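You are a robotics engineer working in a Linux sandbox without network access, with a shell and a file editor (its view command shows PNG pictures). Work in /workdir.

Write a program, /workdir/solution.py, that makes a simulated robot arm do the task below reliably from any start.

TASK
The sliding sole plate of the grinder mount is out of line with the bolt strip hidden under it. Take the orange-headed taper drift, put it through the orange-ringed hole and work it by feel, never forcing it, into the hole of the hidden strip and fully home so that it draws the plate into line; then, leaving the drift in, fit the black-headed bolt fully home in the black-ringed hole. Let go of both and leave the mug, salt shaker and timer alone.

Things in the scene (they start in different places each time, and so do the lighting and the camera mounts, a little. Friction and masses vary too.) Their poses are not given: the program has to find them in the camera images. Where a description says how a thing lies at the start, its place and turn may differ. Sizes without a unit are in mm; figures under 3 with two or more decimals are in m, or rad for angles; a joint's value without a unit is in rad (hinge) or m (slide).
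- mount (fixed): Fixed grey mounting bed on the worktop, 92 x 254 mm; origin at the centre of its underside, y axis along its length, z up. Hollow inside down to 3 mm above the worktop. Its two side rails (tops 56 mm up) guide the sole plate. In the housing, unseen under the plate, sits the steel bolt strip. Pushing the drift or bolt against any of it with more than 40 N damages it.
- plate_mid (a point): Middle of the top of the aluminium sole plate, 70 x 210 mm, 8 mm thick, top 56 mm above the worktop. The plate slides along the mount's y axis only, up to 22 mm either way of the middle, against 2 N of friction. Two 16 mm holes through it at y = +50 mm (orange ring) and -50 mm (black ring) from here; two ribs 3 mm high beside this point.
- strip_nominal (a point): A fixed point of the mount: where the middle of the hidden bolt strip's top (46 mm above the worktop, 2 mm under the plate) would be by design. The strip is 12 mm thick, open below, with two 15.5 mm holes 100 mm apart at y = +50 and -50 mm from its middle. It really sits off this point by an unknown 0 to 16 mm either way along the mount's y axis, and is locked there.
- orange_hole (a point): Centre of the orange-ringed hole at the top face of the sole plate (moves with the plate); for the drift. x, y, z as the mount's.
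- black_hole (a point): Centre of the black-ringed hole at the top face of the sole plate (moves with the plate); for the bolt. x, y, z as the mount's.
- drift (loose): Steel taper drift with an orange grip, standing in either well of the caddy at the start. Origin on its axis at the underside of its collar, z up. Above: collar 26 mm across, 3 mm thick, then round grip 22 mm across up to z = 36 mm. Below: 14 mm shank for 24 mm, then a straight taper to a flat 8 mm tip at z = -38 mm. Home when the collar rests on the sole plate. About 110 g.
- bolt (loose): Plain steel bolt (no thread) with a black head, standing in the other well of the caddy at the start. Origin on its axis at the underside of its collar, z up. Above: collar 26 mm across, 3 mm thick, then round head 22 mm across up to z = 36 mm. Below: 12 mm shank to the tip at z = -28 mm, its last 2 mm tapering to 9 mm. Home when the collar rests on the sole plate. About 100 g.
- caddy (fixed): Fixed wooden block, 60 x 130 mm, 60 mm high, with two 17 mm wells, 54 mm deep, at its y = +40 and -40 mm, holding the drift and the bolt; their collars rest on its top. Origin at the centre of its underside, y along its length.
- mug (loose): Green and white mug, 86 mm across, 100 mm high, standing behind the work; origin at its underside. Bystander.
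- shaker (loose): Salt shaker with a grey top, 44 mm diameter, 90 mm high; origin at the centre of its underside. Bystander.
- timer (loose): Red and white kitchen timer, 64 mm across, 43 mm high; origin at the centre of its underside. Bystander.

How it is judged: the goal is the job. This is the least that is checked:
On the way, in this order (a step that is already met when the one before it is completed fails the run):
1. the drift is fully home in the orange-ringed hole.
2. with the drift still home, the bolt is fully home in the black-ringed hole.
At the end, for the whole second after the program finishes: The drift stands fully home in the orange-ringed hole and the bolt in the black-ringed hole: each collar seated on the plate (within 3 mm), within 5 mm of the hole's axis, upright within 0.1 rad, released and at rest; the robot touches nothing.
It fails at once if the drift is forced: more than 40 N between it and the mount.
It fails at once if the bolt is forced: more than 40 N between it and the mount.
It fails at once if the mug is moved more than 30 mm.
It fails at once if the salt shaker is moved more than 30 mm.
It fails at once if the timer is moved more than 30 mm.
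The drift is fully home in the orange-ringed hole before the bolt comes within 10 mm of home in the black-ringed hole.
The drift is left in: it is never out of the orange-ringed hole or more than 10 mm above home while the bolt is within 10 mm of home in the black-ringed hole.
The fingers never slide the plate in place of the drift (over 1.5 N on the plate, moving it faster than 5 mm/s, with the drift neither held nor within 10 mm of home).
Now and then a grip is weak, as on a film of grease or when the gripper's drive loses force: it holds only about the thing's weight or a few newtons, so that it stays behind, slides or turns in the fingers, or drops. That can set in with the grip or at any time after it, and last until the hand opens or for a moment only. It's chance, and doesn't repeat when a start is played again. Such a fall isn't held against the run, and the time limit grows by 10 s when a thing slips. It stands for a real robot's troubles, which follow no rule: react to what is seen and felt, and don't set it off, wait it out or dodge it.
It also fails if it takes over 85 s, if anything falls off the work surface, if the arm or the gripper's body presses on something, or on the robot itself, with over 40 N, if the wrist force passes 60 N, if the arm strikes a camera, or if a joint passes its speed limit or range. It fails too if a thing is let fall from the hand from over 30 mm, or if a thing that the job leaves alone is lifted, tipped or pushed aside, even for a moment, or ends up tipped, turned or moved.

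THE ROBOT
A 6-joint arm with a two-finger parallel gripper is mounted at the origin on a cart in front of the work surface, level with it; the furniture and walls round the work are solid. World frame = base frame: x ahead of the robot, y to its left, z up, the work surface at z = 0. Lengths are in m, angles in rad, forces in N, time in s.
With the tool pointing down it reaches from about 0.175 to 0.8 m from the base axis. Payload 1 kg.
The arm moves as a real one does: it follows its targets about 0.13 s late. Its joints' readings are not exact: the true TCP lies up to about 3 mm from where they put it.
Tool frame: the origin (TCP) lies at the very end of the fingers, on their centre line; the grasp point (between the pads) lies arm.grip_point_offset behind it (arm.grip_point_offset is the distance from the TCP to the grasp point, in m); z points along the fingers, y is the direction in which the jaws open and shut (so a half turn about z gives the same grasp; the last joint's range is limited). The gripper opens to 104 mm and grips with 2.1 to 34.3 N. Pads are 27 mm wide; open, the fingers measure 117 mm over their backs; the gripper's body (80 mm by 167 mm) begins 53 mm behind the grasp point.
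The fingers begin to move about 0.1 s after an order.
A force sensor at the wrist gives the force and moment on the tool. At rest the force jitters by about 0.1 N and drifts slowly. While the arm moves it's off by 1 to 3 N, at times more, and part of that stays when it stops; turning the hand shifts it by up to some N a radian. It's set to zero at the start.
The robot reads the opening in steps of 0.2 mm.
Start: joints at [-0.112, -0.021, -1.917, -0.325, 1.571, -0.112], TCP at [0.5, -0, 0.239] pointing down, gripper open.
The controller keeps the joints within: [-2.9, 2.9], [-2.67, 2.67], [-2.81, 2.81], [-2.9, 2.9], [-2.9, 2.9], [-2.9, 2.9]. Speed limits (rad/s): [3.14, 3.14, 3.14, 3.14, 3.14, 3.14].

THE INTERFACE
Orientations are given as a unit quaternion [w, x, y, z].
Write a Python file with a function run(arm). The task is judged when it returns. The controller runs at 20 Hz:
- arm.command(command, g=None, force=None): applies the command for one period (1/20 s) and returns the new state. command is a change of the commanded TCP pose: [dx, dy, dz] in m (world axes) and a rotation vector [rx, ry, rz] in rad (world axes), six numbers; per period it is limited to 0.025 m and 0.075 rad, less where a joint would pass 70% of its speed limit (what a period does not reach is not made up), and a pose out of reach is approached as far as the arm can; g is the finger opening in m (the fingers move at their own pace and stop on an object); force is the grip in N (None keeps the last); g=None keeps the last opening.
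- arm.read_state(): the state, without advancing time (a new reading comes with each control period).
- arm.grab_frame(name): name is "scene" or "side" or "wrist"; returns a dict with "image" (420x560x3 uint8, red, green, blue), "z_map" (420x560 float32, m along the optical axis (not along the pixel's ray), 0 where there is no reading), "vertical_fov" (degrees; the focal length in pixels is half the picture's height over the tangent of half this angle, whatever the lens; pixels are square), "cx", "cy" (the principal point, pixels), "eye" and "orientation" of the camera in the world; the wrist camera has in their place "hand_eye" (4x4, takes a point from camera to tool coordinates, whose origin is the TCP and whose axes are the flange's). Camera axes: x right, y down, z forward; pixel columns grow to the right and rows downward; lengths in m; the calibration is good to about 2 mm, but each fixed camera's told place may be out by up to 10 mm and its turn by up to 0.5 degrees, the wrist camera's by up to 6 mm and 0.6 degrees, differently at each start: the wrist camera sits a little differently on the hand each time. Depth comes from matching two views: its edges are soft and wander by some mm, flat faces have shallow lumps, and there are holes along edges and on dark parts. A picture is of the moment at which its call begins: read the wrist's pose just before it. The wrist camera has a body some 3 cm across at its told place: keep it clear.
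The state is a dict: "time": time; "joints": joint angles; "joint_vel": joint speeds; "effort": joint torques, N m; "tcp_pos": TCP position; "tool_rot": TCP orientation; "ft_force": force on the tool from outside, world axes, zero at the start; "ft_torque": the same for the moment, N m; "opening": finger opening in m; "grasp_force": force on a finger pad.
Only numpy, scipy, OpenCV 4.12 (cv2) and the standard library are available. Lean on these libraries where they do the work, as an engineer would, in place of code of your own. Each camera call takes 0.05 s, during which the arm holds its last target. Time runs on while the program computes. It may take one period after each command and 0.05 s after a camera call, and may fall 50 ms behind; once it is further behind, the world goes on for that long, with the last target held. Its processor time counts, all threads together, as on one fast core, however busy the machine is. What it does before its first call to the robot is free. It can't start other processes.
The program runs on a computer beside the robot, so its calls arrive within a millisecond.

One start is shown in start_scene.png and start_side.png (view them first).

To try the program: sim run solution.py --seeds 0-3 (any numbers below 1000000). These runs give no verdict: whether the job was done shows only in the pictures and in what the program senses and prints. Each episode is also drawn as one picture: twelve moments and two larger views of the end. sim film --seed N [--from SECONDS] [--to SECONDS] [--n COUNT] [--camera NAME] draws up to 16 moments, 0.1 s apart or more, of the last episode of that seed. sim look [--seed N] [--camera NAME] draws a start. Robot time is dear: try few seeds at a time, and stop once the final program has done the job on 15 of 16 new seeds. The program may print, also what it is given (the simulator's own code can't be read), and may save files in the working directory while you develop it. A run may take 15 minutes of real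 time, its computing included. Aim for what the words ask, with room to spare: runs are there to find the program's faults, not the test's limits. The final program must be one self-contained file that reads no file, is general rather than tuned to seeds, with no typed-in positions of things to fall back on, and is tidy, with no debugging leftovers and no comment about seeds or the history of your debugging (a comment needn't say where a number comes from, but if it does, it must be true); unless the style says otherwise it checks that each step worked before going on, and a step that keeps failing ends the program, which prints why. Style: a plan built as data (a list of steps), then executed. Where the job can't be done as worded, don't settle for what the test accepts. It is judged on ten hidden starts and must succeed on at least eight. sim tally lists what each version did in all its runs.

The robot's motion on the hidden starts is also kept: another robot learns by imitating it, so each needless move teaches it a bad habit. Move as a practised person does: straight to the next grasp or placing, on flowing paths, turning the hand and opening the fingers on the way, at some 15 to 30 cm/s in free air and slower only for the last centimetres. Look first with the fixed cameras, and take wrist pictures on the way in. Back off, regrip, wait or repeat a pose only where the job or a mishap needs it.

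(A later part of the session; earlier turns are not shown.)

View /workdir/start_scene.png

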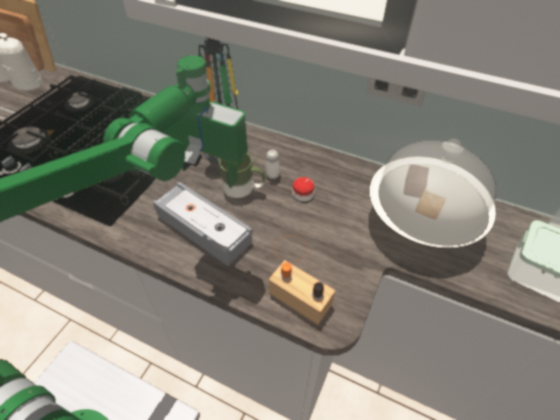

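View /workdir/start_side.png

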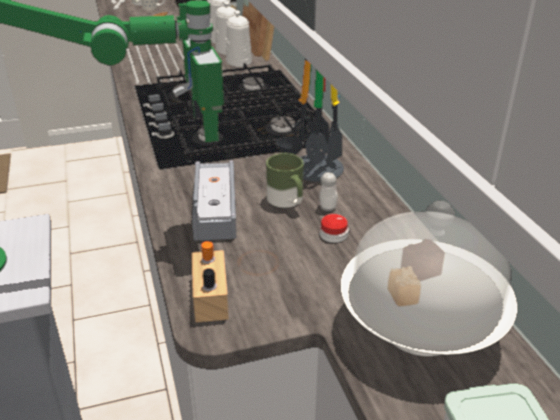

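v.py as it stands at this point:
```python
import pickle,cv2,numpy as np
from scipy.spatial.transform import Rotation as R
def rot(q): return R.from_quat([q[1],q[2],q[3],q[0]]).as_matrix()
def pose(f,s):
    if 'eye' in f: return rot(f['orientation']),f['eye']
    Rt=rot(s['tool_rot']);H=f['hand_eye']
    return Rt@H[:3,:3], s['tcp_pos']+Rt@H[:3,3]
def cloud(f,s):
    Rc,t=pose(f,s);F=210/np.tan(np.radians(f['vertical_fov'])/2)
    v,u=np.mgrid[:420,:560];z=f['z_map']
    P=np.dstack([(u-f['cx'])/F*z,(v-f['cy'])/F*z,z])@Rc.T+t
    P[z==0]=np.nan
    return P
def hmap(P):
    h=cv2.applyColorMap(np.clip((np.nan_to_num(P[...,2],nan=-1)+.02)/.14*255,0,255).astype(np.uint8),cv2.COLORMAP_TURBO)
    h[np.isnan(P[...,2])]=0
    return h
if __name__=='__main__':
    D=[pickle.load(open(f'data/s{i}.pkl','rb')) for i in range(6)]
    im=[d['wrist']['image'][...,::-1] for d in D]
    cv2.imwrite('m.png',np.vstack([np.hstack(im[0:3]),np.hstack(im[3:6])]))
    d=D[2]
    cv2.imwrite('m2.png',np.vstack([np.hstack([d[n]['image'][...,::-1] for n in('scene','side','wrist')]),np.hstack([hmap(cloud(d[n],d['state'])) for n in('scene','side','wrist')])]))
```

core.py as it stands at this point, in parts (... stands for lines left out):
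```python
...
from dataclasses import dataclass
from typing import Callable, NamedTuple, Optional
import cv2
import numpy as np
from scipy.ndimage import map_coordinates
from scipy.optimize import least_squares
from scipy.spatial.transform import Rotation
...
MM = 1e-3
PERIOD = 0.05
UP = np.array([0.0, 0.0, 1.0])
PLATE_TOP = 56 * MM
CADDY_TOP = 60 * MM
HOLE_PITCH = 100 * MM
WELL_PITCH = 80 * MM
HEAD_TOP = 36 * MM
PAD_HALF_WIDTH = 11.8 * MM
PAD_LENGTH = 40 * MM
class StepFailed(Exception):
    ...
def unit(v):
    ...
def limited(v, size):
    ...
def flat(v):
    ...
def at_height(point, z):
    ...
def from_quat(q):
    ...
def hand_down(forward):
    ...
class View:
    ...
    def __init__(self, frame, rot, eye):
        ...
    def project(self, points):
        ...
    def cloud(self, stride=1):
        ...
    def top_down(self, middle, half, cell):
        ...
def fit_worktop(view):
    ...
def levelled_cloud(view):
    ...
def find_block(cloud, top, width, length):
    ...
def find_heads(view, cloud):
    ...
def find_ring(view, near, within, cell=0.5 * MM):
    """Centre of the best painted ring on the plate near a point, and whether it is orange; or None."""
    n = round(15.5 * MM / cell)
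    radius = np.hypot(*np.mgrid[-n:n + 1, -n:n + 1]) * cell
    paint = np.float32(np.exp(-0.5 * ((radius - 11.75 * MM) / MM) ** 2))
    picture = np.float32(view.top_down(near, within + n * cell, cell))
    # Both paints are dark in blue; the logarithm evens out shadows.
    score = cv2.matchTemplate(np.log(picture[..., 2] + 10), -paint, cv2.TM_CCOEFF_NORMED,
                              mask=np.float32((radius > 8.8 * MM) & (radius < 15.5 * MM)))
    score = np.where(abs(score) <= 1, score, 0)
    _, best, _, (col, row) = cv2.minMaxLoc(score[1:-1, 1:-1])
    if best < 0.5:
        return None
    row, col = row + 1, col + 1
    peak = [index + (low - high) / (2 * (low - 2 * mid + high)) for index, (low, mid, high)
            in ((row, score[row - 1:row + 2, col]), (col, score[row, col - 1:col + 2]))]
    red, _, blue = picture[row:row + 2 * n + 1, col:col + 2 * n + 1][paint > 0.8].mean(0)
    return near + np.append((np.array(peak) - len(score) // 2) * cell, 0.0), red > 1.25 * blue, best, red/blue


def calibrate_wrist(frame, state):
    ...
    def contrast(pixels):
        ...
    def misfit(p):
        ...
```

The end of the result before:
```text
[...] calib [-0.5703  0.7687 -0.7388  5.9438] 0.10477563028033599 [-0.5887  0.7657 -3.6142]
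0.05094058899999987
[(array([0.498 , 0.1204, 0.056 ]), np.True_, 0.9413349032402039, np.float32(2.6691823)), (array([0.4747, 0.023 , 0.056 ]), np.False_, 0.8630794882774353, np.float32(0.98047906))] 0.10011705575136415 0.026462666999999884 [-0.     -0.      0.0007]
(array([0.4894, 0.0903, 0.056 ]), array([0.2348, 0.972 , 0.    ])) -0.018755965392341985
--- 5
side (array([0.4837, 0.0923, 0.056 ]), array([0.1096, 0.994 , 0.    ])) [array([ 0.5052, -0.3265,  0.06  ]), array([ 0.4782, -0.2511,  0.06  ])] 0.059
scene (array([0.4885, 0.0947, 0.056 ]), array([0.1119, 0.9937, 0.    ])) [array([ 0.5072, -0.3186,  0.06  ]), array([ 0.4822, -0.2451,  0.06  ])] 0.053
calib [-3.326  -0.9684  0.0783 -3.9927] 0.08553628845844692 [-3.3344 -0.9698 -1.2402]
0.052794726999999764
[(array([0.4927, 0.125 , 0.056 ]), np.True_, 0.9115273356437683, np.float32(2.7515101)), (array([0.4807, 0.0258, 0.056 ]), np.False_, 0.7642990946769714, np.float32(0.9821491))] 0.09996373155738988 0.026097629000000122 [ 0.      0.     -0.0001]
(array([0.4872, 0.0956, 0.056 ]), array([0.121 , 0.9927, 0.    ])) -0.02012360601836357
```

```bash
cd /workdir; sed -i "s/11.75 \* MM/11.5 * MM/; s/, best, red\/blue$//; /print('calib'/d" core.py
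cat > robot.py <<'E'


class Robot:
    """The arm, with a commanded pose and velocity that carry over from one move into the next."""

    ACCEL, BRAKE = 0.9, 0.55
    TURN_SPEED, TURN_ACCEL = 1.2, 3.0

    def __init__(self, arm):
        self.arm = arm
        self.state = arm.read_state()
        self.target, self.target_rot = self.pos.copy(), self.rot
        self.velocity, self.spin = np.zeros(3), np.zeros(3)
        self.force_zero = np.zeros(3)
        self.hand_eye = None

    @property
    def pos(self):
        return self.state["tcp_pos"]

    @property
    def rot(self):
        return from_quat(self.state["tool_rot"])

    @property
    def force(self):
        return self.state["ft_force"] - self.force_zero

    def drive(self, velocity=(0, 0, 0), spin=(0, 0, 0), opening=None, squeeze=None):
        """Move at this velocity for one period."""
        self.velocity, self.spin = np.array(velocity, float), np.array(spin, float)
        self.target = self.target + self.velocity * PERIOD
        self.target_rot = Rotation.from_rotvec(self.spin * PERIOD) * self.target_rot
        self.state = self.arm.command(np.r_[self.velocity, self.spin] * PERIOD, opening, squeeze)

    def move(self, goal, rot=None, speed=0.28, blend=0.0, end_speed=0.0, opening=None):
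        """Head for a pose. With `blend`, return that far short of it, still moving."""
        rot = self.target_rot if rot is None else rot
        while True:
            way, turn = goal - self.target, (rot * self.target_rot.inv()).as_rotvec()
            far, angle = np.linalg.norm(way), np.linalg.norm(turn)
            if far < blend or (far < 0.2 * MM and angle < 0.002):
                return
            pace = min(speed, self.stopping_pace(far, self.BRAKE) + end_speed)
            rate = min(self.TURN_SPEED, self.stopping_pace(angle, 0.6 * self.TURN_ACCEL))
            duration = max(far / max(pace, 1e-9), angle / max(rate, 1e-9), PERIOD)
            self.drive(self.velocity + limited(way / duration - self.velocity, self.ACCEL * PERIOD),
                       self.spin + limited(turn / duration - self.spin, self.TURN_ACCEL * PERIOD), opening)

    @staticmethod
    def stopping_pace(distance, brake):
        return np.sqrt((brake * PERIOD / 2) ** 2 + 2 * brake * distance) - brake * PERIOD / 2

    def look(self, camera="wrist"):
        self.state = self.arm.read_state()
        frame = self.arm.grab_frame(camera)
        if camera == "wrist":
            return View(frame, self.rot * self.hand_eye[0], self.pos + self.rot.apply(self.hand_eye[1]))
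        return View(frame, from_quat(frame["orientation"]), frame["eye"])
E
cat > rec.py <<'E'


import pickle
np.set_printoptions(precision=4,suppress=True,linewidth=170)
class Rec:
    def __init__(s,arm): s.arm=arm;s.log=[];s.frames=[];s.cmd=arm.read_state()['tcp_pos'].copy();s.grip_point_offset=arm.grip_point_offset;s.hook=None
    def read_state(s): return s.arm.read_state()
    def command(s,c,g=None,force=None):
        if s.hook: g,force=s.hook(s,g,force)
        st=s.arm.command(c,g,force);s.cmd=s.cmd+c[:3];s.log.append((st,s.cmd));return st
    def grab_frame(s,n):
        st=s.arm.read_state();f=s.arm.grab_frame(n);s.frames.append((n,st,f));return f
_run=run
HOOK=None
def run(arm):
    r=Rec(arm);r.hook=HOOK
    try: _run(r)
    finally:
        k=int([f for n,_,f in r.frames if n=='scene'][0]['eye'][0]*1e6)
        print('log',k)
        pickle.dump((r.log,r.frames),open('data/r%d.pkl'%k,'wb'))
E
cat > exp.py <<'E'

def run(arm):
    r=Robot(arm)
    v=r.look('scene');c=levelled_cloud(v);m=find_block(c,PLATE_TOP,.092,.254);drift,bolt=find_heads(v,c)
    r.hand_eye=calibrate_wrist(arm.grab_frame('wrist'),r.state)
    v=r.look();rs=sorted([find_ring(v,m[0]+k*.05*m[1],.04) for k in(1,-1)],key=lambda a:not a[1])
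    o,b=rs[0][0],rs[1][0];ax=unit(o-b);rot=hand_down(np.cross(ax,UP));print(o,b)
    def wait(n,**k):
        for _ in range(n): r.drive(**k)
    r.move(drift+.065*UP,rot,blend=.02,opening=.05);r.look()
    r.move(drift+.065*UP,rot);r.look();wait(8);v=r.look()
    c=v.cloud();d=c-drift;k=(np.hypot(d[...,0],d[...,1])<.03)&(abs(d[...,2]-.036)<.002)
    drift=at_height(c[k].mean(0),.06);print(drift, r.pos-r.target,(r.rot*r.target_rot.inv()).as_rotvec())
    r.move(drift+.006*UP,speed=.12);wait(3);wait(14,opening=0.,squeeze=30);r.look()
    r.move(drift+.09*UP,blend=.02,end_speed=.1);r.look()
    r.move(o+.06*UP,blend=.02);r.look();r.move(o+.06*UP);wait(8);v=r.look();print(find_ring(v,o,.01),find_ring(v,b,.01), r.pos-r.target,(r.rot*r.target_rot.inv()).as_rotvec())
    r.force_zero=r.state['ft_force']
    while r.force[2]<8 and r.pos[2]>.07: r.drive([0,0,-.015])
    wait(10);r.look()
    while r.force[2]>4: r.drive([0,0,.003])
    wait(5)
    for i in range(60):
        r.drive(ax*.012+UP*.001*(r.force[2]-4))
        if abs(r.force@ax)>12:break
    wait(5);r.look()
E
cat core.py robot.py exp.py rec.py > dev.py; sim run dev.py --seeds 4
cat > pl.py <<'E'
import pickle,sys,numpy as np
np.set_printoptions(precision=1,suppress=True,linewidth=170,floatmode='fixed')
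log,fr=pickle.load(open(f'data/r{sys.argv[1]}.pkl','rb'))
a,b,n=float(sys.argv[2]),float(sys.argv[3]),int(sys.argv[4])
for s,c in log[::n]:
    if a<=s['time']<=b: print('%.2f'%s['time'],s['tcp_pos']*1e3,(c-s['tcp_pos'])*1e3,s['ft_force'],'%.1f %.1f'%(s['opening']*1e3,s['grasp_force']))
E
python3 pl.py 34622 0 30 2
```

```text
seed 4: ran (15.2 s)
  peaks (forces smoothed over 0.04 s; joint_speed as a share of its limit): {'wrist_N': 13.7, 'joint_speed': 0.21}
  printed:
    [0.4979 0.1204 0.056 ] [0.4747 0.023  0.056 ]
    [ 0.5002 -0.287   0.06  ] [0.0014 0.0004 0.0016] [-0.0007 -0.0075  0.0005]
    (array([0.4985, 0.1203, 0.056 ]), np.True_) (array([0.4752, 0.0231, 0.056 ]), np.False_) [ 0.0011 -0.0007  0.0016] [-0.0047 -0.0064 -0.0008]
    log 34622
seed 4 drawn, picture: /workdir/pics/film_7_4.png
1 run
0.20 [499.0   0.2 237.0] [-0.1 -2.1 -0.8] [ 0.1 -0.0 -0.1] 103.7 0.0
0.30 [500.1  -0.9 237.7] [ -1.6 -11.5  -5.7] [0.9 0.3 0.4] 97.4 0.0
0.40 [500.3 -10.9 235.1] [ -2.6 -20.3 -10.5] [-0.7  1.3  0.7] 72.7 0.0
0.50 [499.5 -28.8 227.8] [ -2.9 -28.0 -13.3] [0.1 0.8 0.0] 53.2 0.0
0.60 [498.5 -52.5 218.3] [ -3.0 -30.3 -14.1] [0.1 0.3 0.3] 50.3 0.0
0.70 [497.5 -78.2 208.1] [ -3.1 -30.6 -14.2] [-0.6  0.1  0.1] 50.1 0.0
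0.80 [ 496.4 -104.2  197.9] [ -3.1 -30.6 -14.3] [0.7 0.5 1.1] 49.9 0.0
0.90 [ 495.3 -130.3  187.6] [ -3.1 -30.6 -14.3] [ 1.2  1.3 -0.4] 49.9 0.0
1.00 [ 493.4 -156.0  176.3] [ -2.3 -30.8 -13.2] [-0.1  0.4 -1.0] 49.9 0.0
1.10 [ 491.8 -181.8  165.3] [ -1.8 -31.1 -12.5] [0.4 1.0 0.7] 49.9 0.0
1.20 [ 490.7 -207.7  155.1] [ -1.7 -29.4 -11.9] [-0.4  0.5 -0.6] 49.9 0.0
1.30 [ 488.9 -233.0  145.5] [ -0.7 -23.3  -9.9] [ 0.0  1.3 -0.1] 49.9 0.0
1.40 [ 487.5 -253.5  137.6] [  0.1 -16.8  -7.6] [ 0.5  0.7 -0.9] 49.9 0.0
1.55 [ 487.1 -271.1  131.1] [ 0.1 -8.2 -4.6] [-0.3  0.5 -0.3] 49.9 0.0
1.65 [ 487.4 -278.3  128.5] [-0.3 -4.7 -3.5] [-0.4  0.1 -0.0] 49.9 0.0
1.80 [ 487.7 -282.8  126.7] [-0.6 -0.2 -1.7] [-0.1  0.6 -0.0] 49.9 0.0
1.90 [ 487.9 -283.1  126.6] [-0.9  0.0 -1.6] [-0.3  0.9  0.0] 49.9 0.0
2.00 [ 488.3 -282.8  126.6] [-1.2 -0.2 -1.6] [-0.2  0.8  0.0] 49.9 0.0
2.10 [ 488.4 -282.6  126.6] [-1.4 -0.4 -1.6] [-0.2  0.8 -0.0] 49.9 0.0
2.25 [ 488.7 -283.0  126.1] [-0.2 -0.4 -7.7] [-0.5  0.9  0.3] 49.9 0.0
2.35 [ 490.4 -283.9  120.9] [  0.7  -0.3 -14.1] [0.3 0.8 0.2] 49.9 0.0
2.45 [ 492.9 -285.1  111.0] [  0.9   0.1 -16.0] [-0.1  0.5  0.6] 49.9 0.0
2.55 [ 494.9 -285.8   99.0] [  1.4   0.0 -15.7] [-0.5  0.5 -0.1] 49.9 0.0
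2.65 [ 497.2 -286.4   87.0] [  1.5  -0.1 -14.4] [-0.2  0.6  0.7] 49.9 0.0
2.75 [ 499.0 -286.6   76.0] [ 1.1 -0.3 -9.3] [-0.3  0.8  0.0] 49.9 0.0
2.85 [ 500.0 -286.6   69.3] [ 0.2 -0.3 -3.3] [-0.0  0.9 -0.4] 49.9 0.0
2.95 [ 500.5 -286.7   67.3] [-0.2 -0.3 -1.3] [-0.2  1.1 -0.1] 49.9 0.0
3.05 [ 500.6 -286.7   67.0] [-0.4 -0.2 -1.0] [-0.3  0.8 -0.1] 49.9 0.0
3.15 [ 500.9 -286.9   67.2] [-0.6 -0.1 -1.2] [-0.3  0.9  0.2] 32.3 0.0
3.25 [ 500.8 -287.2   67.3] [-0.6  0.3 -1.3] [-0.5  1.1  0.1] 21.3 30.0
3.35 [ 500.8 -287.2   67.3] [-0.6  0.3 -1.3] [-0.8  1.4  0.4] 21.3 30.0
3.45 [ 500.8 -287.3   67.3] [-0.6  0.3 -1.3] [-0.7  1.2  0.3] 21.3 30.0
3.55 [ 500.9 -287.3   67.3] [-0.7  0.3 -1.3] [-0.7  1.2 -0.1] 21.3 30.0
3.65 [ 500.9 -287.3   67.4] [-0.7  0.4 -1.4] [-0.5  1.1 -0.3] 21.3 30.0
3.80 [ 500.9 -287.3   67.4] [-0.6  0.3  5.4] [ 0.3  0.5 -1.1] 21.3 30.0
3.90 [ 499.8 -286.8   71.7] [ 0.4 -0.2 16.8] [-0.8  0.8 -3.0] 21.3 30.0
4.00 [ 500.1 -287.1   86.5] [ 0.1  0.1 26.7] [-0.6 -0.2 -2.5] 21.3 30.0
4.10 [ 500.7 -287.2  109.4] [-0.5  0.3 30.1] [-0.1  0.6 -2.7] 21.3 30.0
4.25 [ 501.5 -287.3  140.2] [-1.3  5.2 19.2] [-0.4  0.3 -2.6] 21.3 30.0
4.35 [ 500.6 -283.2  156.3] [-0.5 12.5 16.6] [-0.4  0.2 -1.8] 21.3 30.0
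4.45 [ 501.1 -273.3  170.9] [-1.1 19.9  9.0] [-0.7 -0.2 -1.6] 21.3 30.0
4.55 [ 502.2 -257.6  180.6] [-2.3 27.5 -0.6] [-0.2  0.7 -1.5] 21.3 30.0
4.65 [ 501.9 -234.9  181.5] [-2.2 32.4 -6.6] [ 0.8  0.2 -1.1] 21.3 30.0
4.75 [ 501.7 -208.3  177.7] [-2.1 33.3 -7.8] [ 0.6 -0.3 -0.6] 21.3 30.0
4.85 [ 501.6 -180.7  172.8] [-2.2 33.3 -7.9] [0.5 1.2 0.0] 21.3 30.0
4.95 [ 501.6 -152.9  167.8] [-2.3 33.1 -7.9] [-1.0  1.1 -1.3] 21.3 30.0
5.05 [ 501.6 -125.0  162.8] [-2.5 32.7 -7.9] [ 0.1  1.8 -2.0] 21.3 30.0
5.15 [501.6 -97.0 157.7] [-2.6 32.2 -8.0] [-0.2  2.0 -1.4] 21.3 30.0
5.25 [501.5 -69.0 152.7] [-2.7 31.8 -8.0] [ 0.7  0.6 -1.9] 21.3 30.0
5.35 [501.3 -41.0 148.0] [-2.6 31.3 -8.3] [-1.3  0.4 -2.0] 21.3 30.0
5.45 [501.4 -13.1 144.1] [-2.9 31.0 -9.4] [-0.7  0.2 -2.0] 21.3 30.0
5.55 [501.2  14.9 139.2] [-2.8 30.5 -9.5] [-0.2  0.9 -1.7] 21.3 30.0
5.65 [500.9  42.4 134.3] [-2.7 28.8 -9.3] [-0.0  1.3 -1.2] 21.3 30.0
5.75 [499.6  68.1 128.6] [-1.5 23.5 -7.3] [ 0.4  1.1 -0.7] 21.3 30.0
5.85 [498.6  89.3 124.0] [-0.6 17.4 -5.5] [-1.0  0.7 -1.6] 21.3 30.0
6.00 [498.5 107.4 120.6] [-0.5  8.9 -3.8] [-0.3  0.3 -1.4] 21.3 30.0
6.10 [498.6 115.3 119.0] [-0.7  5.1 -3.0] [-0.4  1.6 -1.2] 21.3 30.0
6.20 [498.7 119.3 118.0] [-0.8  1.1 -2.0] [-0.1  1.1 -1.2] 21.3 30.0
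6.30 [498.8 120.1 117.7] [-0.9  0.3 -1.7] [-0.2  0.6 -1.0] 21.3 30.0
6.40 [498.9 120.1 117.7] [-1.0  0.3 -1.6] [-0.2  0.4 -0.8] 21.3 30.0
6.50 [499.0 119.7 117.6] [-1.1  0.7 -1.6] [-0.3  0.7 -1.1] 21.3 30.0
6.65 [499.2 119.7 117.5] [-1.2  0.7 -3.0] [-0.3  0.5 -0.9] 21.3 30.0
6.75 [499.6 119.9 116.8] [-1.7  0.5 -3.8] [-0.2  0.6 -1.1] 21.3 30.0
6.85 [500.1 120.0 115.9] [-2.2  0.4 -4.4] [-0.1  0.8 -1.0] 21.3 30.0
6.95 [499.9 120.1 114.2] [-1.9  0.3 -4.2] [ 0.0  0.9 -0.8] 21.3 30.0
7.05 [499.5 120.2 112.3] [-1.6  0.2 -3.8] [-0.3  0.8 -1.0] 21.3 30.0
7.15 [499.2 120.2 110.6] [-1.3  0.2 -3.6] [-0.1  0.4 -1.2] 21.3 30.0
7.25 [499.1 120.2 108.9] [-1.2  0.2 -3.4] [-0.1  0.8 -1.2] 21.3 30.0
7.35 [499.0 120.2 107.4] [-1.1  0.2 -3.4] [-0.0  0.8 -1.1] 21.3 30.0
7.45 [499.0 120.2 105.8] [-1.1  0.2 -3.3] [-0.4  0.8 -1.2] 21.3 30.0
7.55 [499.0 120.2 104.3] [-1.0  0.2 -3.3] [-0.2  0.8 -1.0] 21.3 30.0
7.65 [498.9 120.2 102.8] [-1.0  0.2 -3.3] [-0.3  1.0 -1.2] 21.3 30.0
7.75 [498.9 120.2 101.3] [-1.0  0.2 -3.3] [-0.1  0.8 -1.3] 21.3 30.0
7.85 [498.9 120.2  99.8] [-1.0  0.2 -3.3] [ 0.1  0.8 -1.2] 21.3 30.0
7.95 [498.9 120.2  98.3] [-1.0  0.2 -3.3] [-0.2  1.4 -1.2] 21.3 30.0
8.05 [498.9 120.2  96.8] [-1.0  0.2 -3.3] [-0.0  0.8 -1.1] 21.3 30.0
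8.15 [498.9 120.2  95.3] [-1.0  0.2 -3.3] [-0.2  0.5 -1.1] 21.3 30.0
8.25 [498.9 120.2  93.8] [-1.0  0.2 -3.3] [-0.0  1.0 -0.9] 21.3 30.0
8.35 [498.9 120.2  92.3] [-1.0  0.2 -3.3] [-0.3  1.1 -1.1] 21.3 30.0
8.45 [499.2 120.2  91.1] [-1.3  0.2 -3.6] [-1.7  0.6  1.6] 21.3 30.0
8.55 [500.1 120.1  91.0] [-2.2  0.3 -5.0] [-4.6 -0.3  7.2] 21.3 30.0
8.65 [500.9 120.0  90.9] [-3.0  0.4 -4.9] [-4.9 -0.6  9.2] 21.3 30.0
8.75 [501.1 119.9  90.9] [-3.2  0.5 -4.9] [-4.8 -0.5  9.1] 21.3 30.0
8.85 [501.2 119.9  90.9] [-3.3  0.5 -4.9] [-5.0 -0.6  9.2] 21.3 30.0
8.95 [501.2 119.9  90.9] [-3.3  0.5 -4.9] [-5.0 -0.7  9.3] 21.3 30.0
9.05 [501.2 119.9  90.9] [-3.3  0.5 -4.9] [-5.1 -0.6  9.3] 21.3 30.0
9.20 [501.2 119.9  90.9] [-3.3  0.5 -4.6] [-5.0 -0.7  9.3] 21.3 30.0
9.30 [501.2 119.9  90.9] [-3.3  0.5 -4.3] [-5.0 -0.7  9.3] 21.3 30.0
9.40 [501.2 119.9  90.9] [-3.3  0.5 -4.0] [-4.9 -0.7  9.6] 21.3 30.0
9.50 [501.1 120.0  90.8] [-3.2  0.4 -3.6] [-4.6 -0.6 10.1] 21.3 30.0
9.60 [501.0 120.0  90.9] [-3.1  0.4 -3.4] [-4.2 -0.5  9.4] 21.3 30.0
9.70 [500.8 120.0  90.9] [-2.9  0.4 -3.1] [-3.6 -0.3  8.6] 21.3 30.0
9.80 [500.6 120.1  90.9] [-2.7  0.4 -2.8] [-3.0 -0.3  7.7] 21.3 30.0
9.90 [500.5 120.1  90.9] [-2.6  0.3 -2.5] [-2.7 -0.2  6.8] 21.3 30.0
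10.00 [500.3 120.1  91.0] [-2.4  0.3 -2.2] [-2.0 -0.0  6.0] 21.3 30.0
10.10 [500.2 120.1  91.0] [-2.3  0.3 -2.0] [-1.5  0.4  5.1] 21.3 30.0
10.20 [500.0 120.1  91.0] [-2.1  0.3 -1.7] [-0.8  0.7  4.5] 21.3 30.0
10.30 [499.7 120.2  91.0] [-1.7  0.2 -1.4] [0.1 0.7 3.4] 21.3 30.0
10.40 [499.4 120.2  91.0] [-1.5  0.2 -1.3] [0.9 1.0 2.2] 21.3 30.0
10.50 [499.3 120.0  91.0] [-1.4  0.4 -1.3] [1.2 1.1 1.6] 21.3 30.0
10.60 [499.1 120.0  91.1] [-1.2  0.4 -1.3] [1.3 1.0 1.4] 21.3 30.0
10.70 [499.0 120.0  91.0] [-0.9  1.6 -1.4] [1.3 1.1 1.4] 21.3 30.0
10.80 [499.0 120.1  91.1] [-0.5  2.7 -1.6] [1.2 0.7 0.6] 21.3 30.0
10.90 [499.1 120.4  91.1] [-0.3  3.5 -1.9] [-0.1 -0.5  1.3] 21.3 30.0
11.00 [499.5 121.2  91.0] [-0.5  3.9 -1.9] [-0.7 -1.5  2.8] 21.3 30.0
11.10 [500.1 122.1  91.0] [-0.8  4.2 -1.9] [-1.6 -3.0  3.8] 21.3 30.0
11.20 [500.6 123.1  91.0] [-1.0  4.3 -1.8] [-1.5 -4.4  3.8] 21.3 30.1
11.30 [500.9 125.1  91.0] [-1.1  3.5 -1.7] [-0.9 -3.9  2.9] 21.3 30.1
11.40 [501.2 126.9  91.1] [-1.1  2.8 -1.7] [-0.3 -3.5  2.6] 21.3 30.1
11.50 [501.5 128.6  91.0] [-1.1  2.3 -1.8] [ 0.6 -3.7  2.2] 21.3 30.1
11.60 [501.8 130.0  91.1] [-1.1  2.0 -1.8] [ 0.4 -3.8  2.2] 21.3 30.1
11.70 [502.0 131.4  91.0] [-1.1  1.9 -1.9] [ 0.7 -3.8  2.3] 21.3 30.1
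11.80 [502.3 132.7  91.0] [-1.1  1.7 -1.9] [ 1.0 -3.9  2.7] 21.3 30.1
11.90 [502.6 134.0  91.0] [-1.1  1.6 -1.9] [ 0.8 -4.1  2.9] 21.3 30.1
12.00 [502.8 135.4  91.0] [-1.0  1.4 -1.9] [ 1.5 -3.8  2.5] 21.3 30.0
12.10 [503.1 136.9  91.0] [-1.0  1.0 -1.9] [ 2.1 -3.2  1.9] 21.3 30.0
12.20 [503.3 138.5  90.9] [-1.0  0.5 -2.0] [ 2.8 -1.9  1.3] 21.3 30.0
12.30 [503.6 139.7  90.9] [-1.0  0.5 -2.1] [ 2.5 -2.3  1.7] 21.3 30.0
12.40 [503.9 140.7  90.8] [-1.0  0.7 -2.1] [ 2.5 -2.2  2.6] 21.3 30.0
12.50 [504.2 141.6  90.7] [-1.0  1.0 -2.0] [ 2.3 -2.3  2.6] 21.3 30.0
12.60 [504.4 142.6  90.6] [-0.9  1.2 -1.9] [ 2.3 -1.9  2.6] 21.3 30.0
12.70 [504.6 143.6  90.5] [-0.9  1.3 -1.8] [ 2.3 -2.1  2.9] 21.3 30.0
12.80 [504.9 144.7  90.4] [-0.9  1.4 -1.8] [ 2.4 -2.4  2.7] 21.3 30.0
12.90 [505.1 145.2  90.2] [-0.8  2.1 -1.6] [ 1.9 -3.3  3.2] 21.3 30.0
13.00 [505.3 145.5  90.0] [-0.7  2.9 -1.4] [ 1.0 -4.6  4.3] 21.3 30.0
13.10 [505.5 145.8  90.0] [-0.7  3.8 -1.1] [ 0.1 -5.5  4.8] 21.3 30.1
13.20 [505.7 146.1  89.9] [-0.6  4.7 -0.9] [-0.5 -6.4  5.5] 21.3 30.1
13.30 [505.9 146.3  89.9] [-0.5  5.6 -0.6] [-1.2 -7.4  6.0] 21.3 30.1
13.40 [506.0 146.5  89.9] [-0.3  6.5 -0.2] [-1.8 -8.4  6.1] 21.3 30.2
13.50 [506.2 146.8  89.8] [-0.2  7.5  0.1] [-2.4 -9.4  6.1] 21.3 30.2
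13.60 [506.3 147.0  89.8] [-0.0  8.4  0.5] [ -2.7 -10.3   6.3] 21.5 30.3
13.70 [506.4 147.2  89.8] [-0.1  8.2  0.5] [ -3.1 -10.7   6.3] 21.5 30.3
13.80 [506.4 147.3  89.8] [-0.2  8.2  0.5] [ -3.0 -11.0   6.4] 21.5 30.3
```

```bash
cd /workdir; cp data/r34622.pkl data/probe.pkl; cat > fr.py <<'E'
from v import *
import sys
log,fr=pickle.load(open(f'data/{sys.argv[1]}.pkl','rb'))
fr=[f for f in fr if f[0]=='wrist'];print([(i,round(f[1]['time'],2)) for i,f in enumerate(fr)])
T=[]
for i in map(int,sys.argv[2:]):
    n,s,f=fr[i];P=cloud(f,s);P[...,2]*=.7
    T.append(np.vstack([f['image'][...,::-1],hmap(P)])[:,90:510])
while len(T)%4:T.append(T[0]*0)
cv2.imwrite('m.png',np.vstack([np.hstack(T[i:i+4]) for i in range(0,len(T),4)]))
E
python3 fr.py probe 1 3 4 5 6 7 8 9
```

View /workdir/m.png

```text
[(0, 0.05), (1, 0.1), (2, 1.4), (3, 1.65), (4, 2.1), (5, 3.65), (6, 4.1), (7, 5.85), (8, 6.5), (9, 9.05), (10, 13.85)]
```

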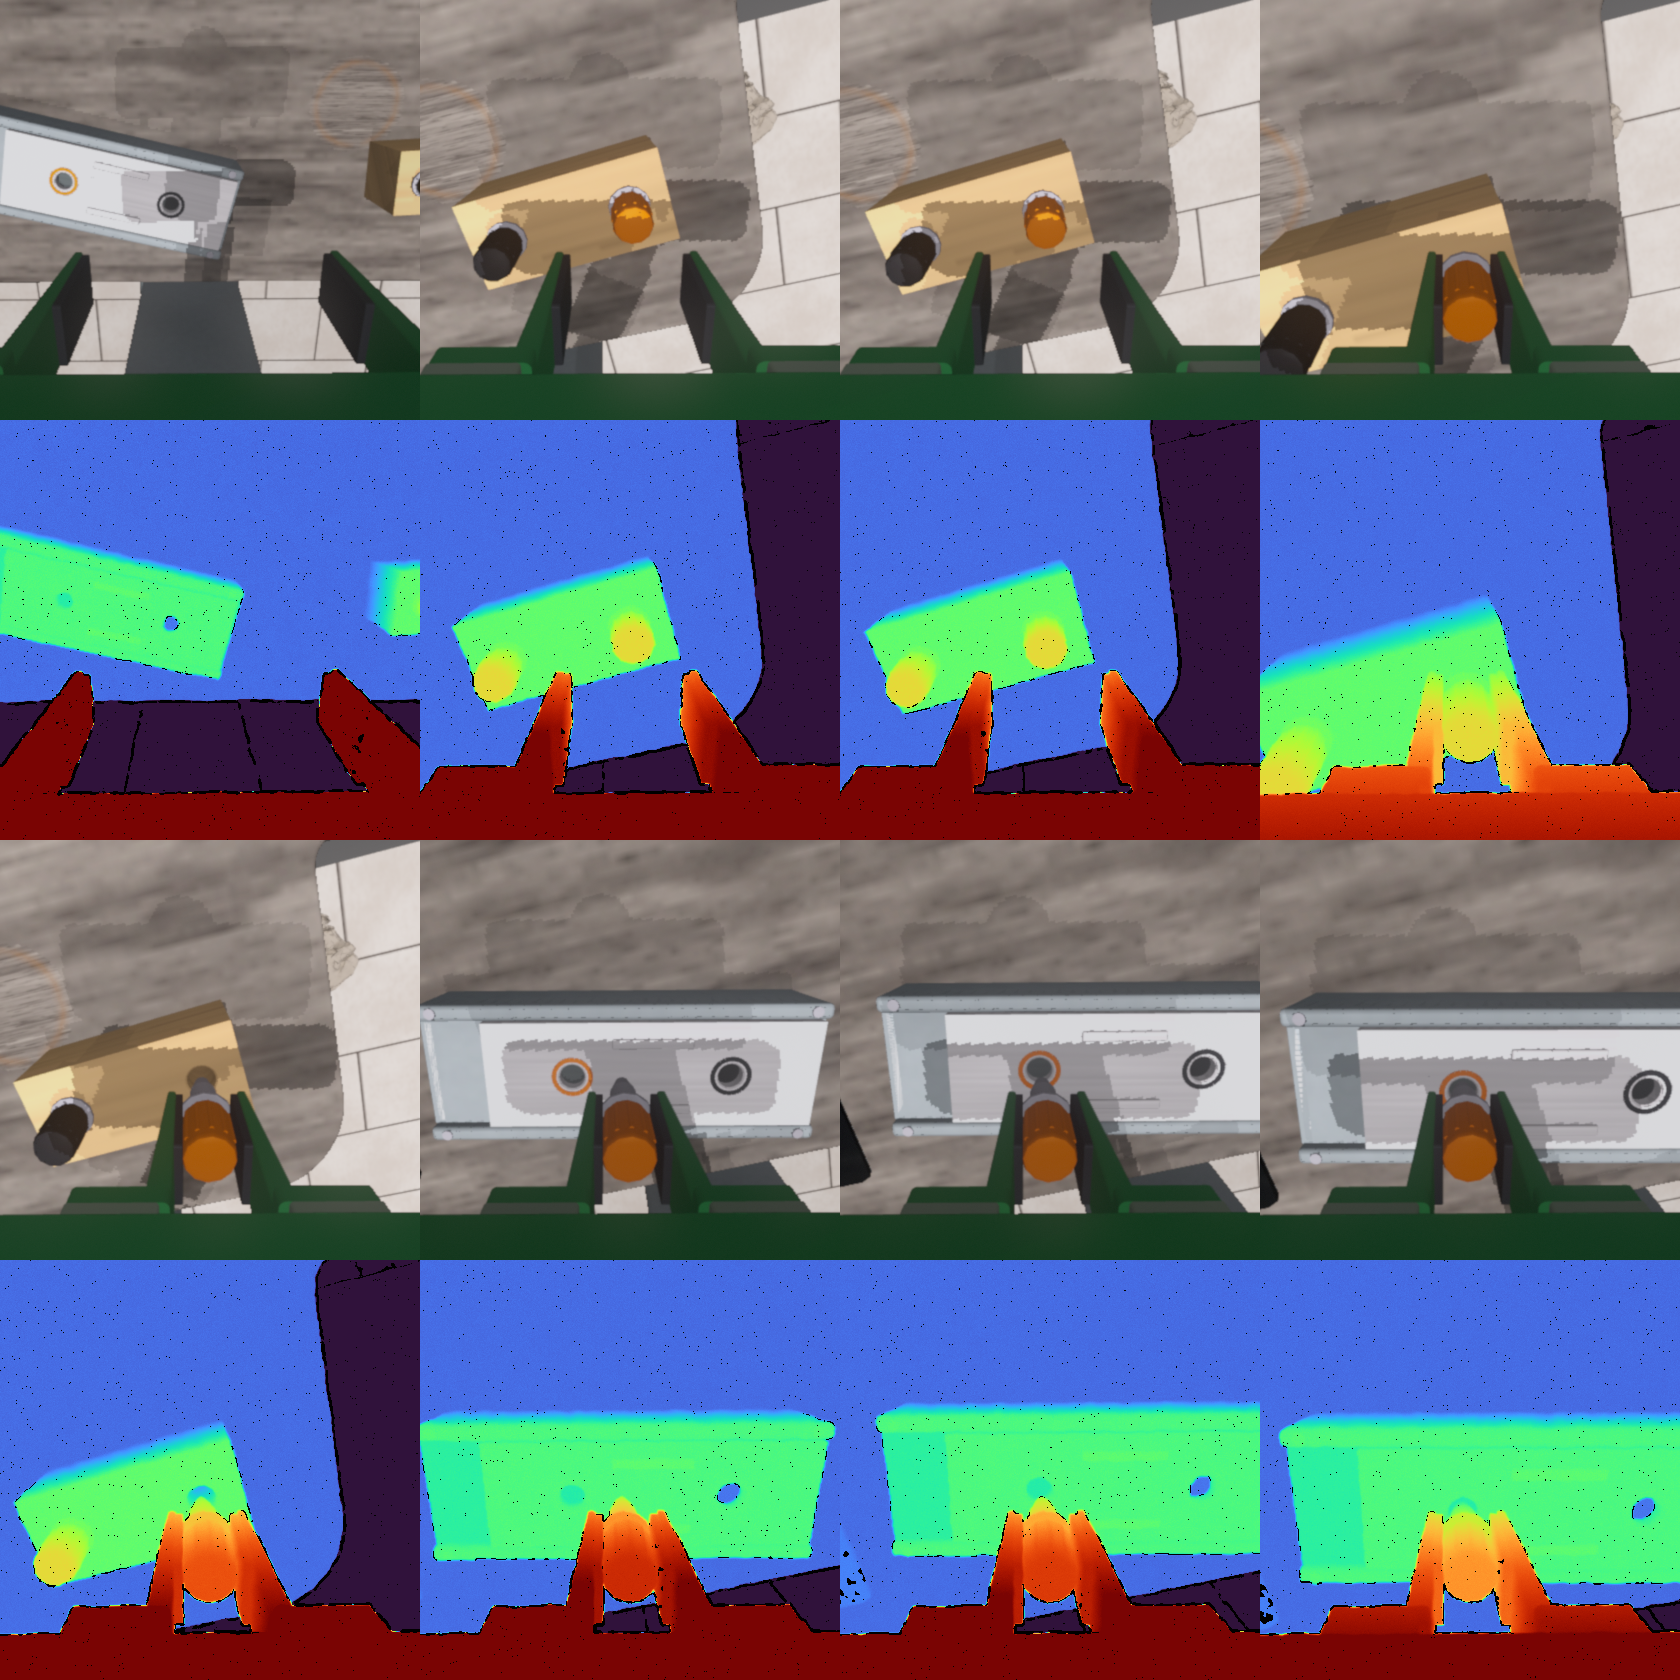

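```bash
cd /workdir; cat > pin.py <<'E'


@dataclass(frozen=True)
class Pin:
    name: str
    length: float        # from the underside of the collar to the tip
    shank_radius: float
    taper_length: float
    tip_radius: float

    def distance(self, points, origin, axis):
        """Signed distance of points from the pin's surface."""
        outline = np.array([(0, -self.length), (self.tip_radius, -self.length),
                            (self.shank_radius, self.taper_length - self.length), (self.shank_radius, 0),
                            (13 * MM, 0), (13 * MM, 3 * MM), (11 * MM, 3 * MM), (11 * MM, HEAD_TOP), (0, HEAD_TOP)])
        offset = points - origin
        z = offset @ axis
        r = np.linalg.norm(offset - z[:, None] * axis, axis=1)
        er, ez = np.diff(outline, axis=0).T
        dr, dz = r[:, None] - outline[:-1, 0], z[:, None] - outline[:-1, 1]
        t = np.clip((dr * er + dz * ez) / (er ** 2 + ez ** 2), 0, 1)
        inside = r < np.interp(z, outline[:, 1], outline[:, 0])
        return np.sqrt(((dr - t * er) ** 2 + (dz - t * ez) ** 2).min(1)) * np.where(inside, -1, 1)


DRIFT = Pin("drift", 38 * MM, 7 * MM, 14 * MM, 4 * MM)
BOLT = Pin("bolt", 28 * MM, 6 * MM, 2 * MM, 4.5 * MM)


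def fit_pin(pin, points, origin, axis, pivots=()):
    """Refine a pin's origin, and its axis by turns about `pivots`. Also gives the share of points that fit."""
    points = points[::len(points) // 400 + 1]
    leans = np.cross(np.reshape(pivots, (-1, 3)), axis)
    fit = least_squares(lambda p: pin.distance(points, origin + p[:3], unit(axis + p[3:] @ leans)) / MM,
                        np.zeros(3 + len(leans)), x_scale=[MM] * 3 + [0.05] * len(leans),
                        loss="cauchy", f_scale=0.7, ftol=1e-4, max_nfev=25)
    return origin + fit.x[:3], unit(axis + fit.x[3:] @ leans), np.mean(abs(fit.fun) < 1.0)
E
cat core.py pin.py > lib.py; cat > d.py <<'E'
from lib import *
import pickle,time
np.set_printoptions(precision=2,suppress=True,linewidth=150)
log,fr=pickle.load(open('data/probe.pkl','rb'));fr=[f for f in fr if f[0]=='wrist']
r,e=calibrate_wrist(fr[0][2],fr[0][1])
def W(i):
    _,s,f=fr[i];h=from_quat(s['tool_rot']);return View(f,h*r,s['tcp_pos']+h.apply(e))
for i in(2,3,4):
  for pin,g in((DRIFT,[.487,-.283,.06]),(BOLT,[.484,-.205,.06])):
    t=time.process_time();c=W(i).cloud(2).reshape(-1,3);d=c-g;p=c[(np.hypot(d[:,0],d[:,1])<.035)&(d[:,2]>.006)&(d[:,2]<.042)]
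    o=at_height(p[p[:,2]>.092].mean(0),.06);f=fit_pin(pin,p,o,UP);print(i,o*1e3,f[0]*1e3,f[2],len(p),time.process_time()-t,fit_worktop(W(i))*1e3)
for i in range(5,11):
    t=time.process_time();c=View(fr[i][2],r,e).cloud(2).reshape(-1,3);o=np.array([0,0,.007])
    p=c[(abs(c[:,1])<.008)&(abs(c[:,0])<.02)&(c[:,2]>-.04)&(c[:,2]<(.048 if i in(6,7,8) else .005))]
    f=fit_pin(DRIFT,p,o,-UP,[[0,1,0]]);print(i,f[0]*1e3,f[1]*1e3,'tip',(f[0]-.038*f[1])*1e3,f[2],len(p),time.process_time()-t)
o=np.array([.4985,.1203,.056]);ax=unit(o-[.4752,.0231,.056]);M=np.array([np.cross(ax,UP),ax,UP])
for i in(7,8,9,10):print(i,[x and x[0]*1e3 for x in(find_ring(W(i),o,.01),find_ring(W(i),o-.09*ax,.03))])
for s,c in log[::3]:
    if s['time']>6.3: print('%.2f'%s['time'],M@(s['tcp_pos']+from_quat(s['tool_rot']).apply([0,0,.045])-o)*1e3,M@(c-o-.045*UP)*1e3,M@(s['ft_force']-[-.2,.8,-1.1]))
c=View(fr[8][2],r,e).cloud(1).reshape(-1,3);p=c[(abs(c[:,1])<.002)&(abs(c[:,0])<.03)&(abs(c[:,2])<.055)]
im=np.full((600,1100,3),255,np.uint8)
for q in p:cv2.circle(im,(int(550+q[2]*1e4),int(300-q[0]*1e4)),1,(255,0,0))
ol=np.array([(0,-38),(4,-38),(7,-24),(7,0),(13,0),(13,3),(11,3),(11,36),(-11,36),(-11,3)])
cv2.polylines(im,[np.c_[550+(7-ol[:,1])*10,300-ol[:,0]*10].astype(np.int32)],False,(0,0,255));cv2.imwrite('m.png',im)
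E
OMP_NUM_THREADS=1 OPENBLAS_NUM_THREADS=1 python3 d.py
```

View /workdir/m.png

```text
2 [ 500.26 -286.57   60.  ] [ 498.69 -286.93   60.4 ] 0.8461538461538461 442 0.006650744000000097 [-0.24 -0.16  0.7 ]
2 [ 496.44 -207.99   60.  ] [ 494.95 -206.76   60.41] 0.8963963963963963 443 0.006907812999999985 [-0.24 -0.16  0.7 ]
3 [ 500.4  -286.95   60.  ] [ 498.53 -286.65   60.32] 0.8632478632478633 467 0.007992792000000026 [-0.53 -0.13  0.85]
3 [ 496.35 -208.75   60.  ] [ 494.7  -206.78   60.29] 0.8464566929133859 507 0.007227289000000026 [-0.53 -0.13  0.85]
4 [ 500.46 -287.06   60.  ] [ 498.48 -286.74   60.37] 0.8451882845188284 478 0.006874155999999965 [-0.44 -0.14  0.81]
4 [ 496.27 -208.75   60.  ] [ 494.87 -206.93   60.23] 0.8697318007662835 521 0.00702691600000005 [-0.44 -0.14  0.81]
5 [-2.02  0.19  6.98] [   6.77    0.   -999.98] tip [-2.28  0.19 44.98] 0.9309090909090909 824 0.006530079000000022
6 [-1.98 -0.12  7.04] [    2.47     0.   -1000.  ] tip [-2.07 -0.12 45.04] 0.9283387622149837 921 0.007357760000000102
7 [-2.05  0.03  7.09] [   3.53    0.   -999.99] tip [-2.18  0.03 45.09] 0.9205298013245033 905 0.007418409000000015
8 [-1.95 -0.15  6.98] [    0.3     0.  -1000. ] tip [-1.96 -0.15 44.98] 0.9069767441860465 901 0.008337318000000038
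9 [-2.97 -0.02  6.91] [  42.84    0.   -999.08] tip [-4.6  -0.02 44.87] 0.9 799 0.0072267609999999705
10 [-2.47  0.25  6.89] [  23.8     0.   -999.72] tip [-3.37  0.25 44.88] 0.9077490774907749 813 0.005830962999999967
7 [array([498.46, 120.3 ,  56.  ]), array([475.11,  23.02,  56.  ])]
8 [array([498.51, 120.34,  56.  ]), array([475.22,  23.06,  56.  ])]
9 [None, array([475.27,  23.05,  56.  ])]
10 [None, array([481.09,  47.11,  56.  ])]
6.35 [ 0.71 -0.09 16.67] [-0.6  -0.04 15.01] [-0.05 -0.39  0.12]
6.50 [ 0.95 -0.61 16.61] [-0.6  -0.04 15.01] [-0.06 -0.11 -0.04]
6.70 [ 1.3  -0.39 16.19] [-0.6  -0.04 12.76] [ 0.17 -0.34 -0.07]
6.85 [ 2.08  0.1  14.95] [-0.6  -0.04 10.51] [0.13 0.02 0.07]
7.00 [ 1.52  0.06 12.22] [-0.6  -0.04  8.26] [ 0.26 -0.24 -0.07]
7.15 [1.07 0.02 9.57] [-0.6  -0.04  6.01] [ 0.21 -0.32 -0.07]
7.30 [ 0.87 -0.01  7.15] [-0.6  -0.04  3.76] [0.52 0.03 0.17]
7.45 [ 0.79 -0.02  4.84] [-0.6  -0.04  1.51] [-0.16 -0.08 -0.13]
7.60 [ 0.75 -0.02  2.56] [-0.6  -0.04 -0.74] [-0.05  0.08  0.02]
7.75 [ 0.74 -0.02  0.29] [-0.6  -0.04 -2.99] [ 0.11  0.02 -0.24]
7.90 [ 0.73 -0.02 -1.96] [-0.6  -0.04 -5.24] [ 0.27  0.37 -0.13]
8.05 [ 0.72 -0.02 -4.22] [-0.6  -0.04 -7.49] [ 0.15  0.06 -0.05]
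8.20 [ 0.73 -0.02 -6.47] [-0.6  -0.04 -9.74] [ 0.19 -0.06 -0.2 ]
8.35 [ 0.72 -0.02 -8.73] [ -0.6   -0.04 -11.99] [-0.16  0.23 -0.01]
8.50 [ 1.56  0.11 -9.93] [ -0.6   -0.04 -14.24] [-3.06 -1.44  5.68]
8.65 [  2.99   0.3  -10.1 ] [ -0.6   -0.04 -14.99] [-4.28 -2.51 10.31]
8.80 [  3.33   0.33 -10.13] [ -0.6   -0.04 -14.99] [-4.21 -2.43 10.35]
8.95 [  3.35   0.33 -10.13] [ -0.6   -0.04 -14.99] [-4.32 -2.56 10.41]
9.15 [  3.34   0.33 -10.14] [ -0.6   -0.04 -14.84] [-4.33 -2.49 10.33]
9.30 [  3.35   0.33 -10.13] [ -0.6   -0.04 -14.39] [-4.31 -2.59 10.36]
9.45 [  3.3    0.33 -10.15] [ -0.6   -0.04 -13.94] [-4.1  -2.48 11.07]
9.60 [  3.09   0.32 -10.13] [ -0.6   -0.04 -13.49] [-3.55 -2.15 10.47]
9.75 [  2.8    0.3  -10.11] [ -0.6   -0.04 -13.04] [-2.73 -1.74  9.27]
9.90 [  2.52   0.27 -10.07] [ -0.6   -0.04 -12.59] [-2.2  -1.54  7.94]
10.05 [  2.24   0.22 -10.04] [ -0.6   -0.04 -12.14] [-1.58 -1.01  6.64]
10.20 [  1.92   0.18 -10.01] [ -0.6   -0.04 -11.69] [-0.57 -0.24  5.62]
10.35 [ 1.37  0.1  -9.98] [ -0.6   -0.04 -11.24] [0.81 0.21 3.74]
10.50 [ 1.08  0.03 -9.95] [ -0.6   -0.04 -11.24] [1.26 0.57 2.7 ]
10.65 [ 0.86 -0.14 -9.94] [ -0.6    0.56 -11.32] [1.3  0.42 2.42]
10.80 [ 0.8  -0.21 -9.93] [ -0.6    2.36 -11.56] [1.35 0.23 1.74]
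10.95 [ 1.07  0.12 -9.96] [ -0.6    4.16 -11.87] [ 0.5  -2.42  3.36]
11.10 [ 1.53  1.67 -9.98] [ -0.6    5.96 -11.87] [-0.52 -4.06  4.92]
11.25 [ 1.74  3.86 -9.97] [ -0.61   7.76 -11.7 ] [ 0.14 -4.82  4.32]
11.40 [ 1.47  6.92 -9.95] [ -0.61   9.56 -11.69] [ 0.9  -4.21  3.67]
11.55 [ 1.29  9.4  -9.95] [ -0.61  11.36 -11.76] [ 1.57 -4.24  3.34]
11.70 [ 1.23 11.49 -9.95] [ -0.61  13.16 -11.85] [ 1.93 -4.29  3.36]
11.85 [ 1.17 13.53 -9.98] [ -0.62  14.96 -11.91] [ 2.15 -4.48  3.96]
12.00 [  1.05  15.65 -10.  ] [ -0.62  16.76 -11.91] [ 2.74 -4.05  3.6 ]
12.15 [  0.81  18.12 -10.06] [ -0.62  18.56 -12.01] [ 3.31 -2.59  2.6 ]
12.30 [  0.77  20.18 -10.11] [ -0.62  20.36 -12.23] [ 3.36 -2.39  2.79]
12.45 [  0.85  21.65 -10.23] [ -0.62  22.16 -12.32] [ 3.19 -2.24  3.47]
12.60 [  0.85  23.07 -10.43] [ -0.63  23.96 -12.37] [ 3.07 -2.07  3.67]
12.75 [  0.84  24.62 -10.59] [ -0.63  25.76 -12.39] [ 2.93 -2.38  4.06]
12.90 [  0.91  25.58 -10.83] [ -0.63  27.56 -12.39] [ 2.96 -3.46  4.35]
13.05 [  1.16  26.   -11.  ] [ -0.63  29.36 -12.26] [ 1.89 -5.62  5.83]
13.20 [  1.39  26.25 -11.1 ] [ -0.64  31.16 -11.96] [ 1.38 -7.09  6.6 ]
13.35 [  1.55  26.48 -11.13] [ -0.64  32.96 -11.52] [ 0.55 -8.77  7.28]
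13.50 [  1.65  26.69 -11.15] [ -0.64  34.76 -11.03] [  0.27 -10.39   7.17]
13.65 [  1.75  26.91 -11.14] [ -0.64  35.96 -10.71] [  0.05 -11.69   7.34]
13.80 [  1.8   26.99 -11.15] [ -0.64  35.96 -10.71] [ -0.01 -12.11   7.51]
```

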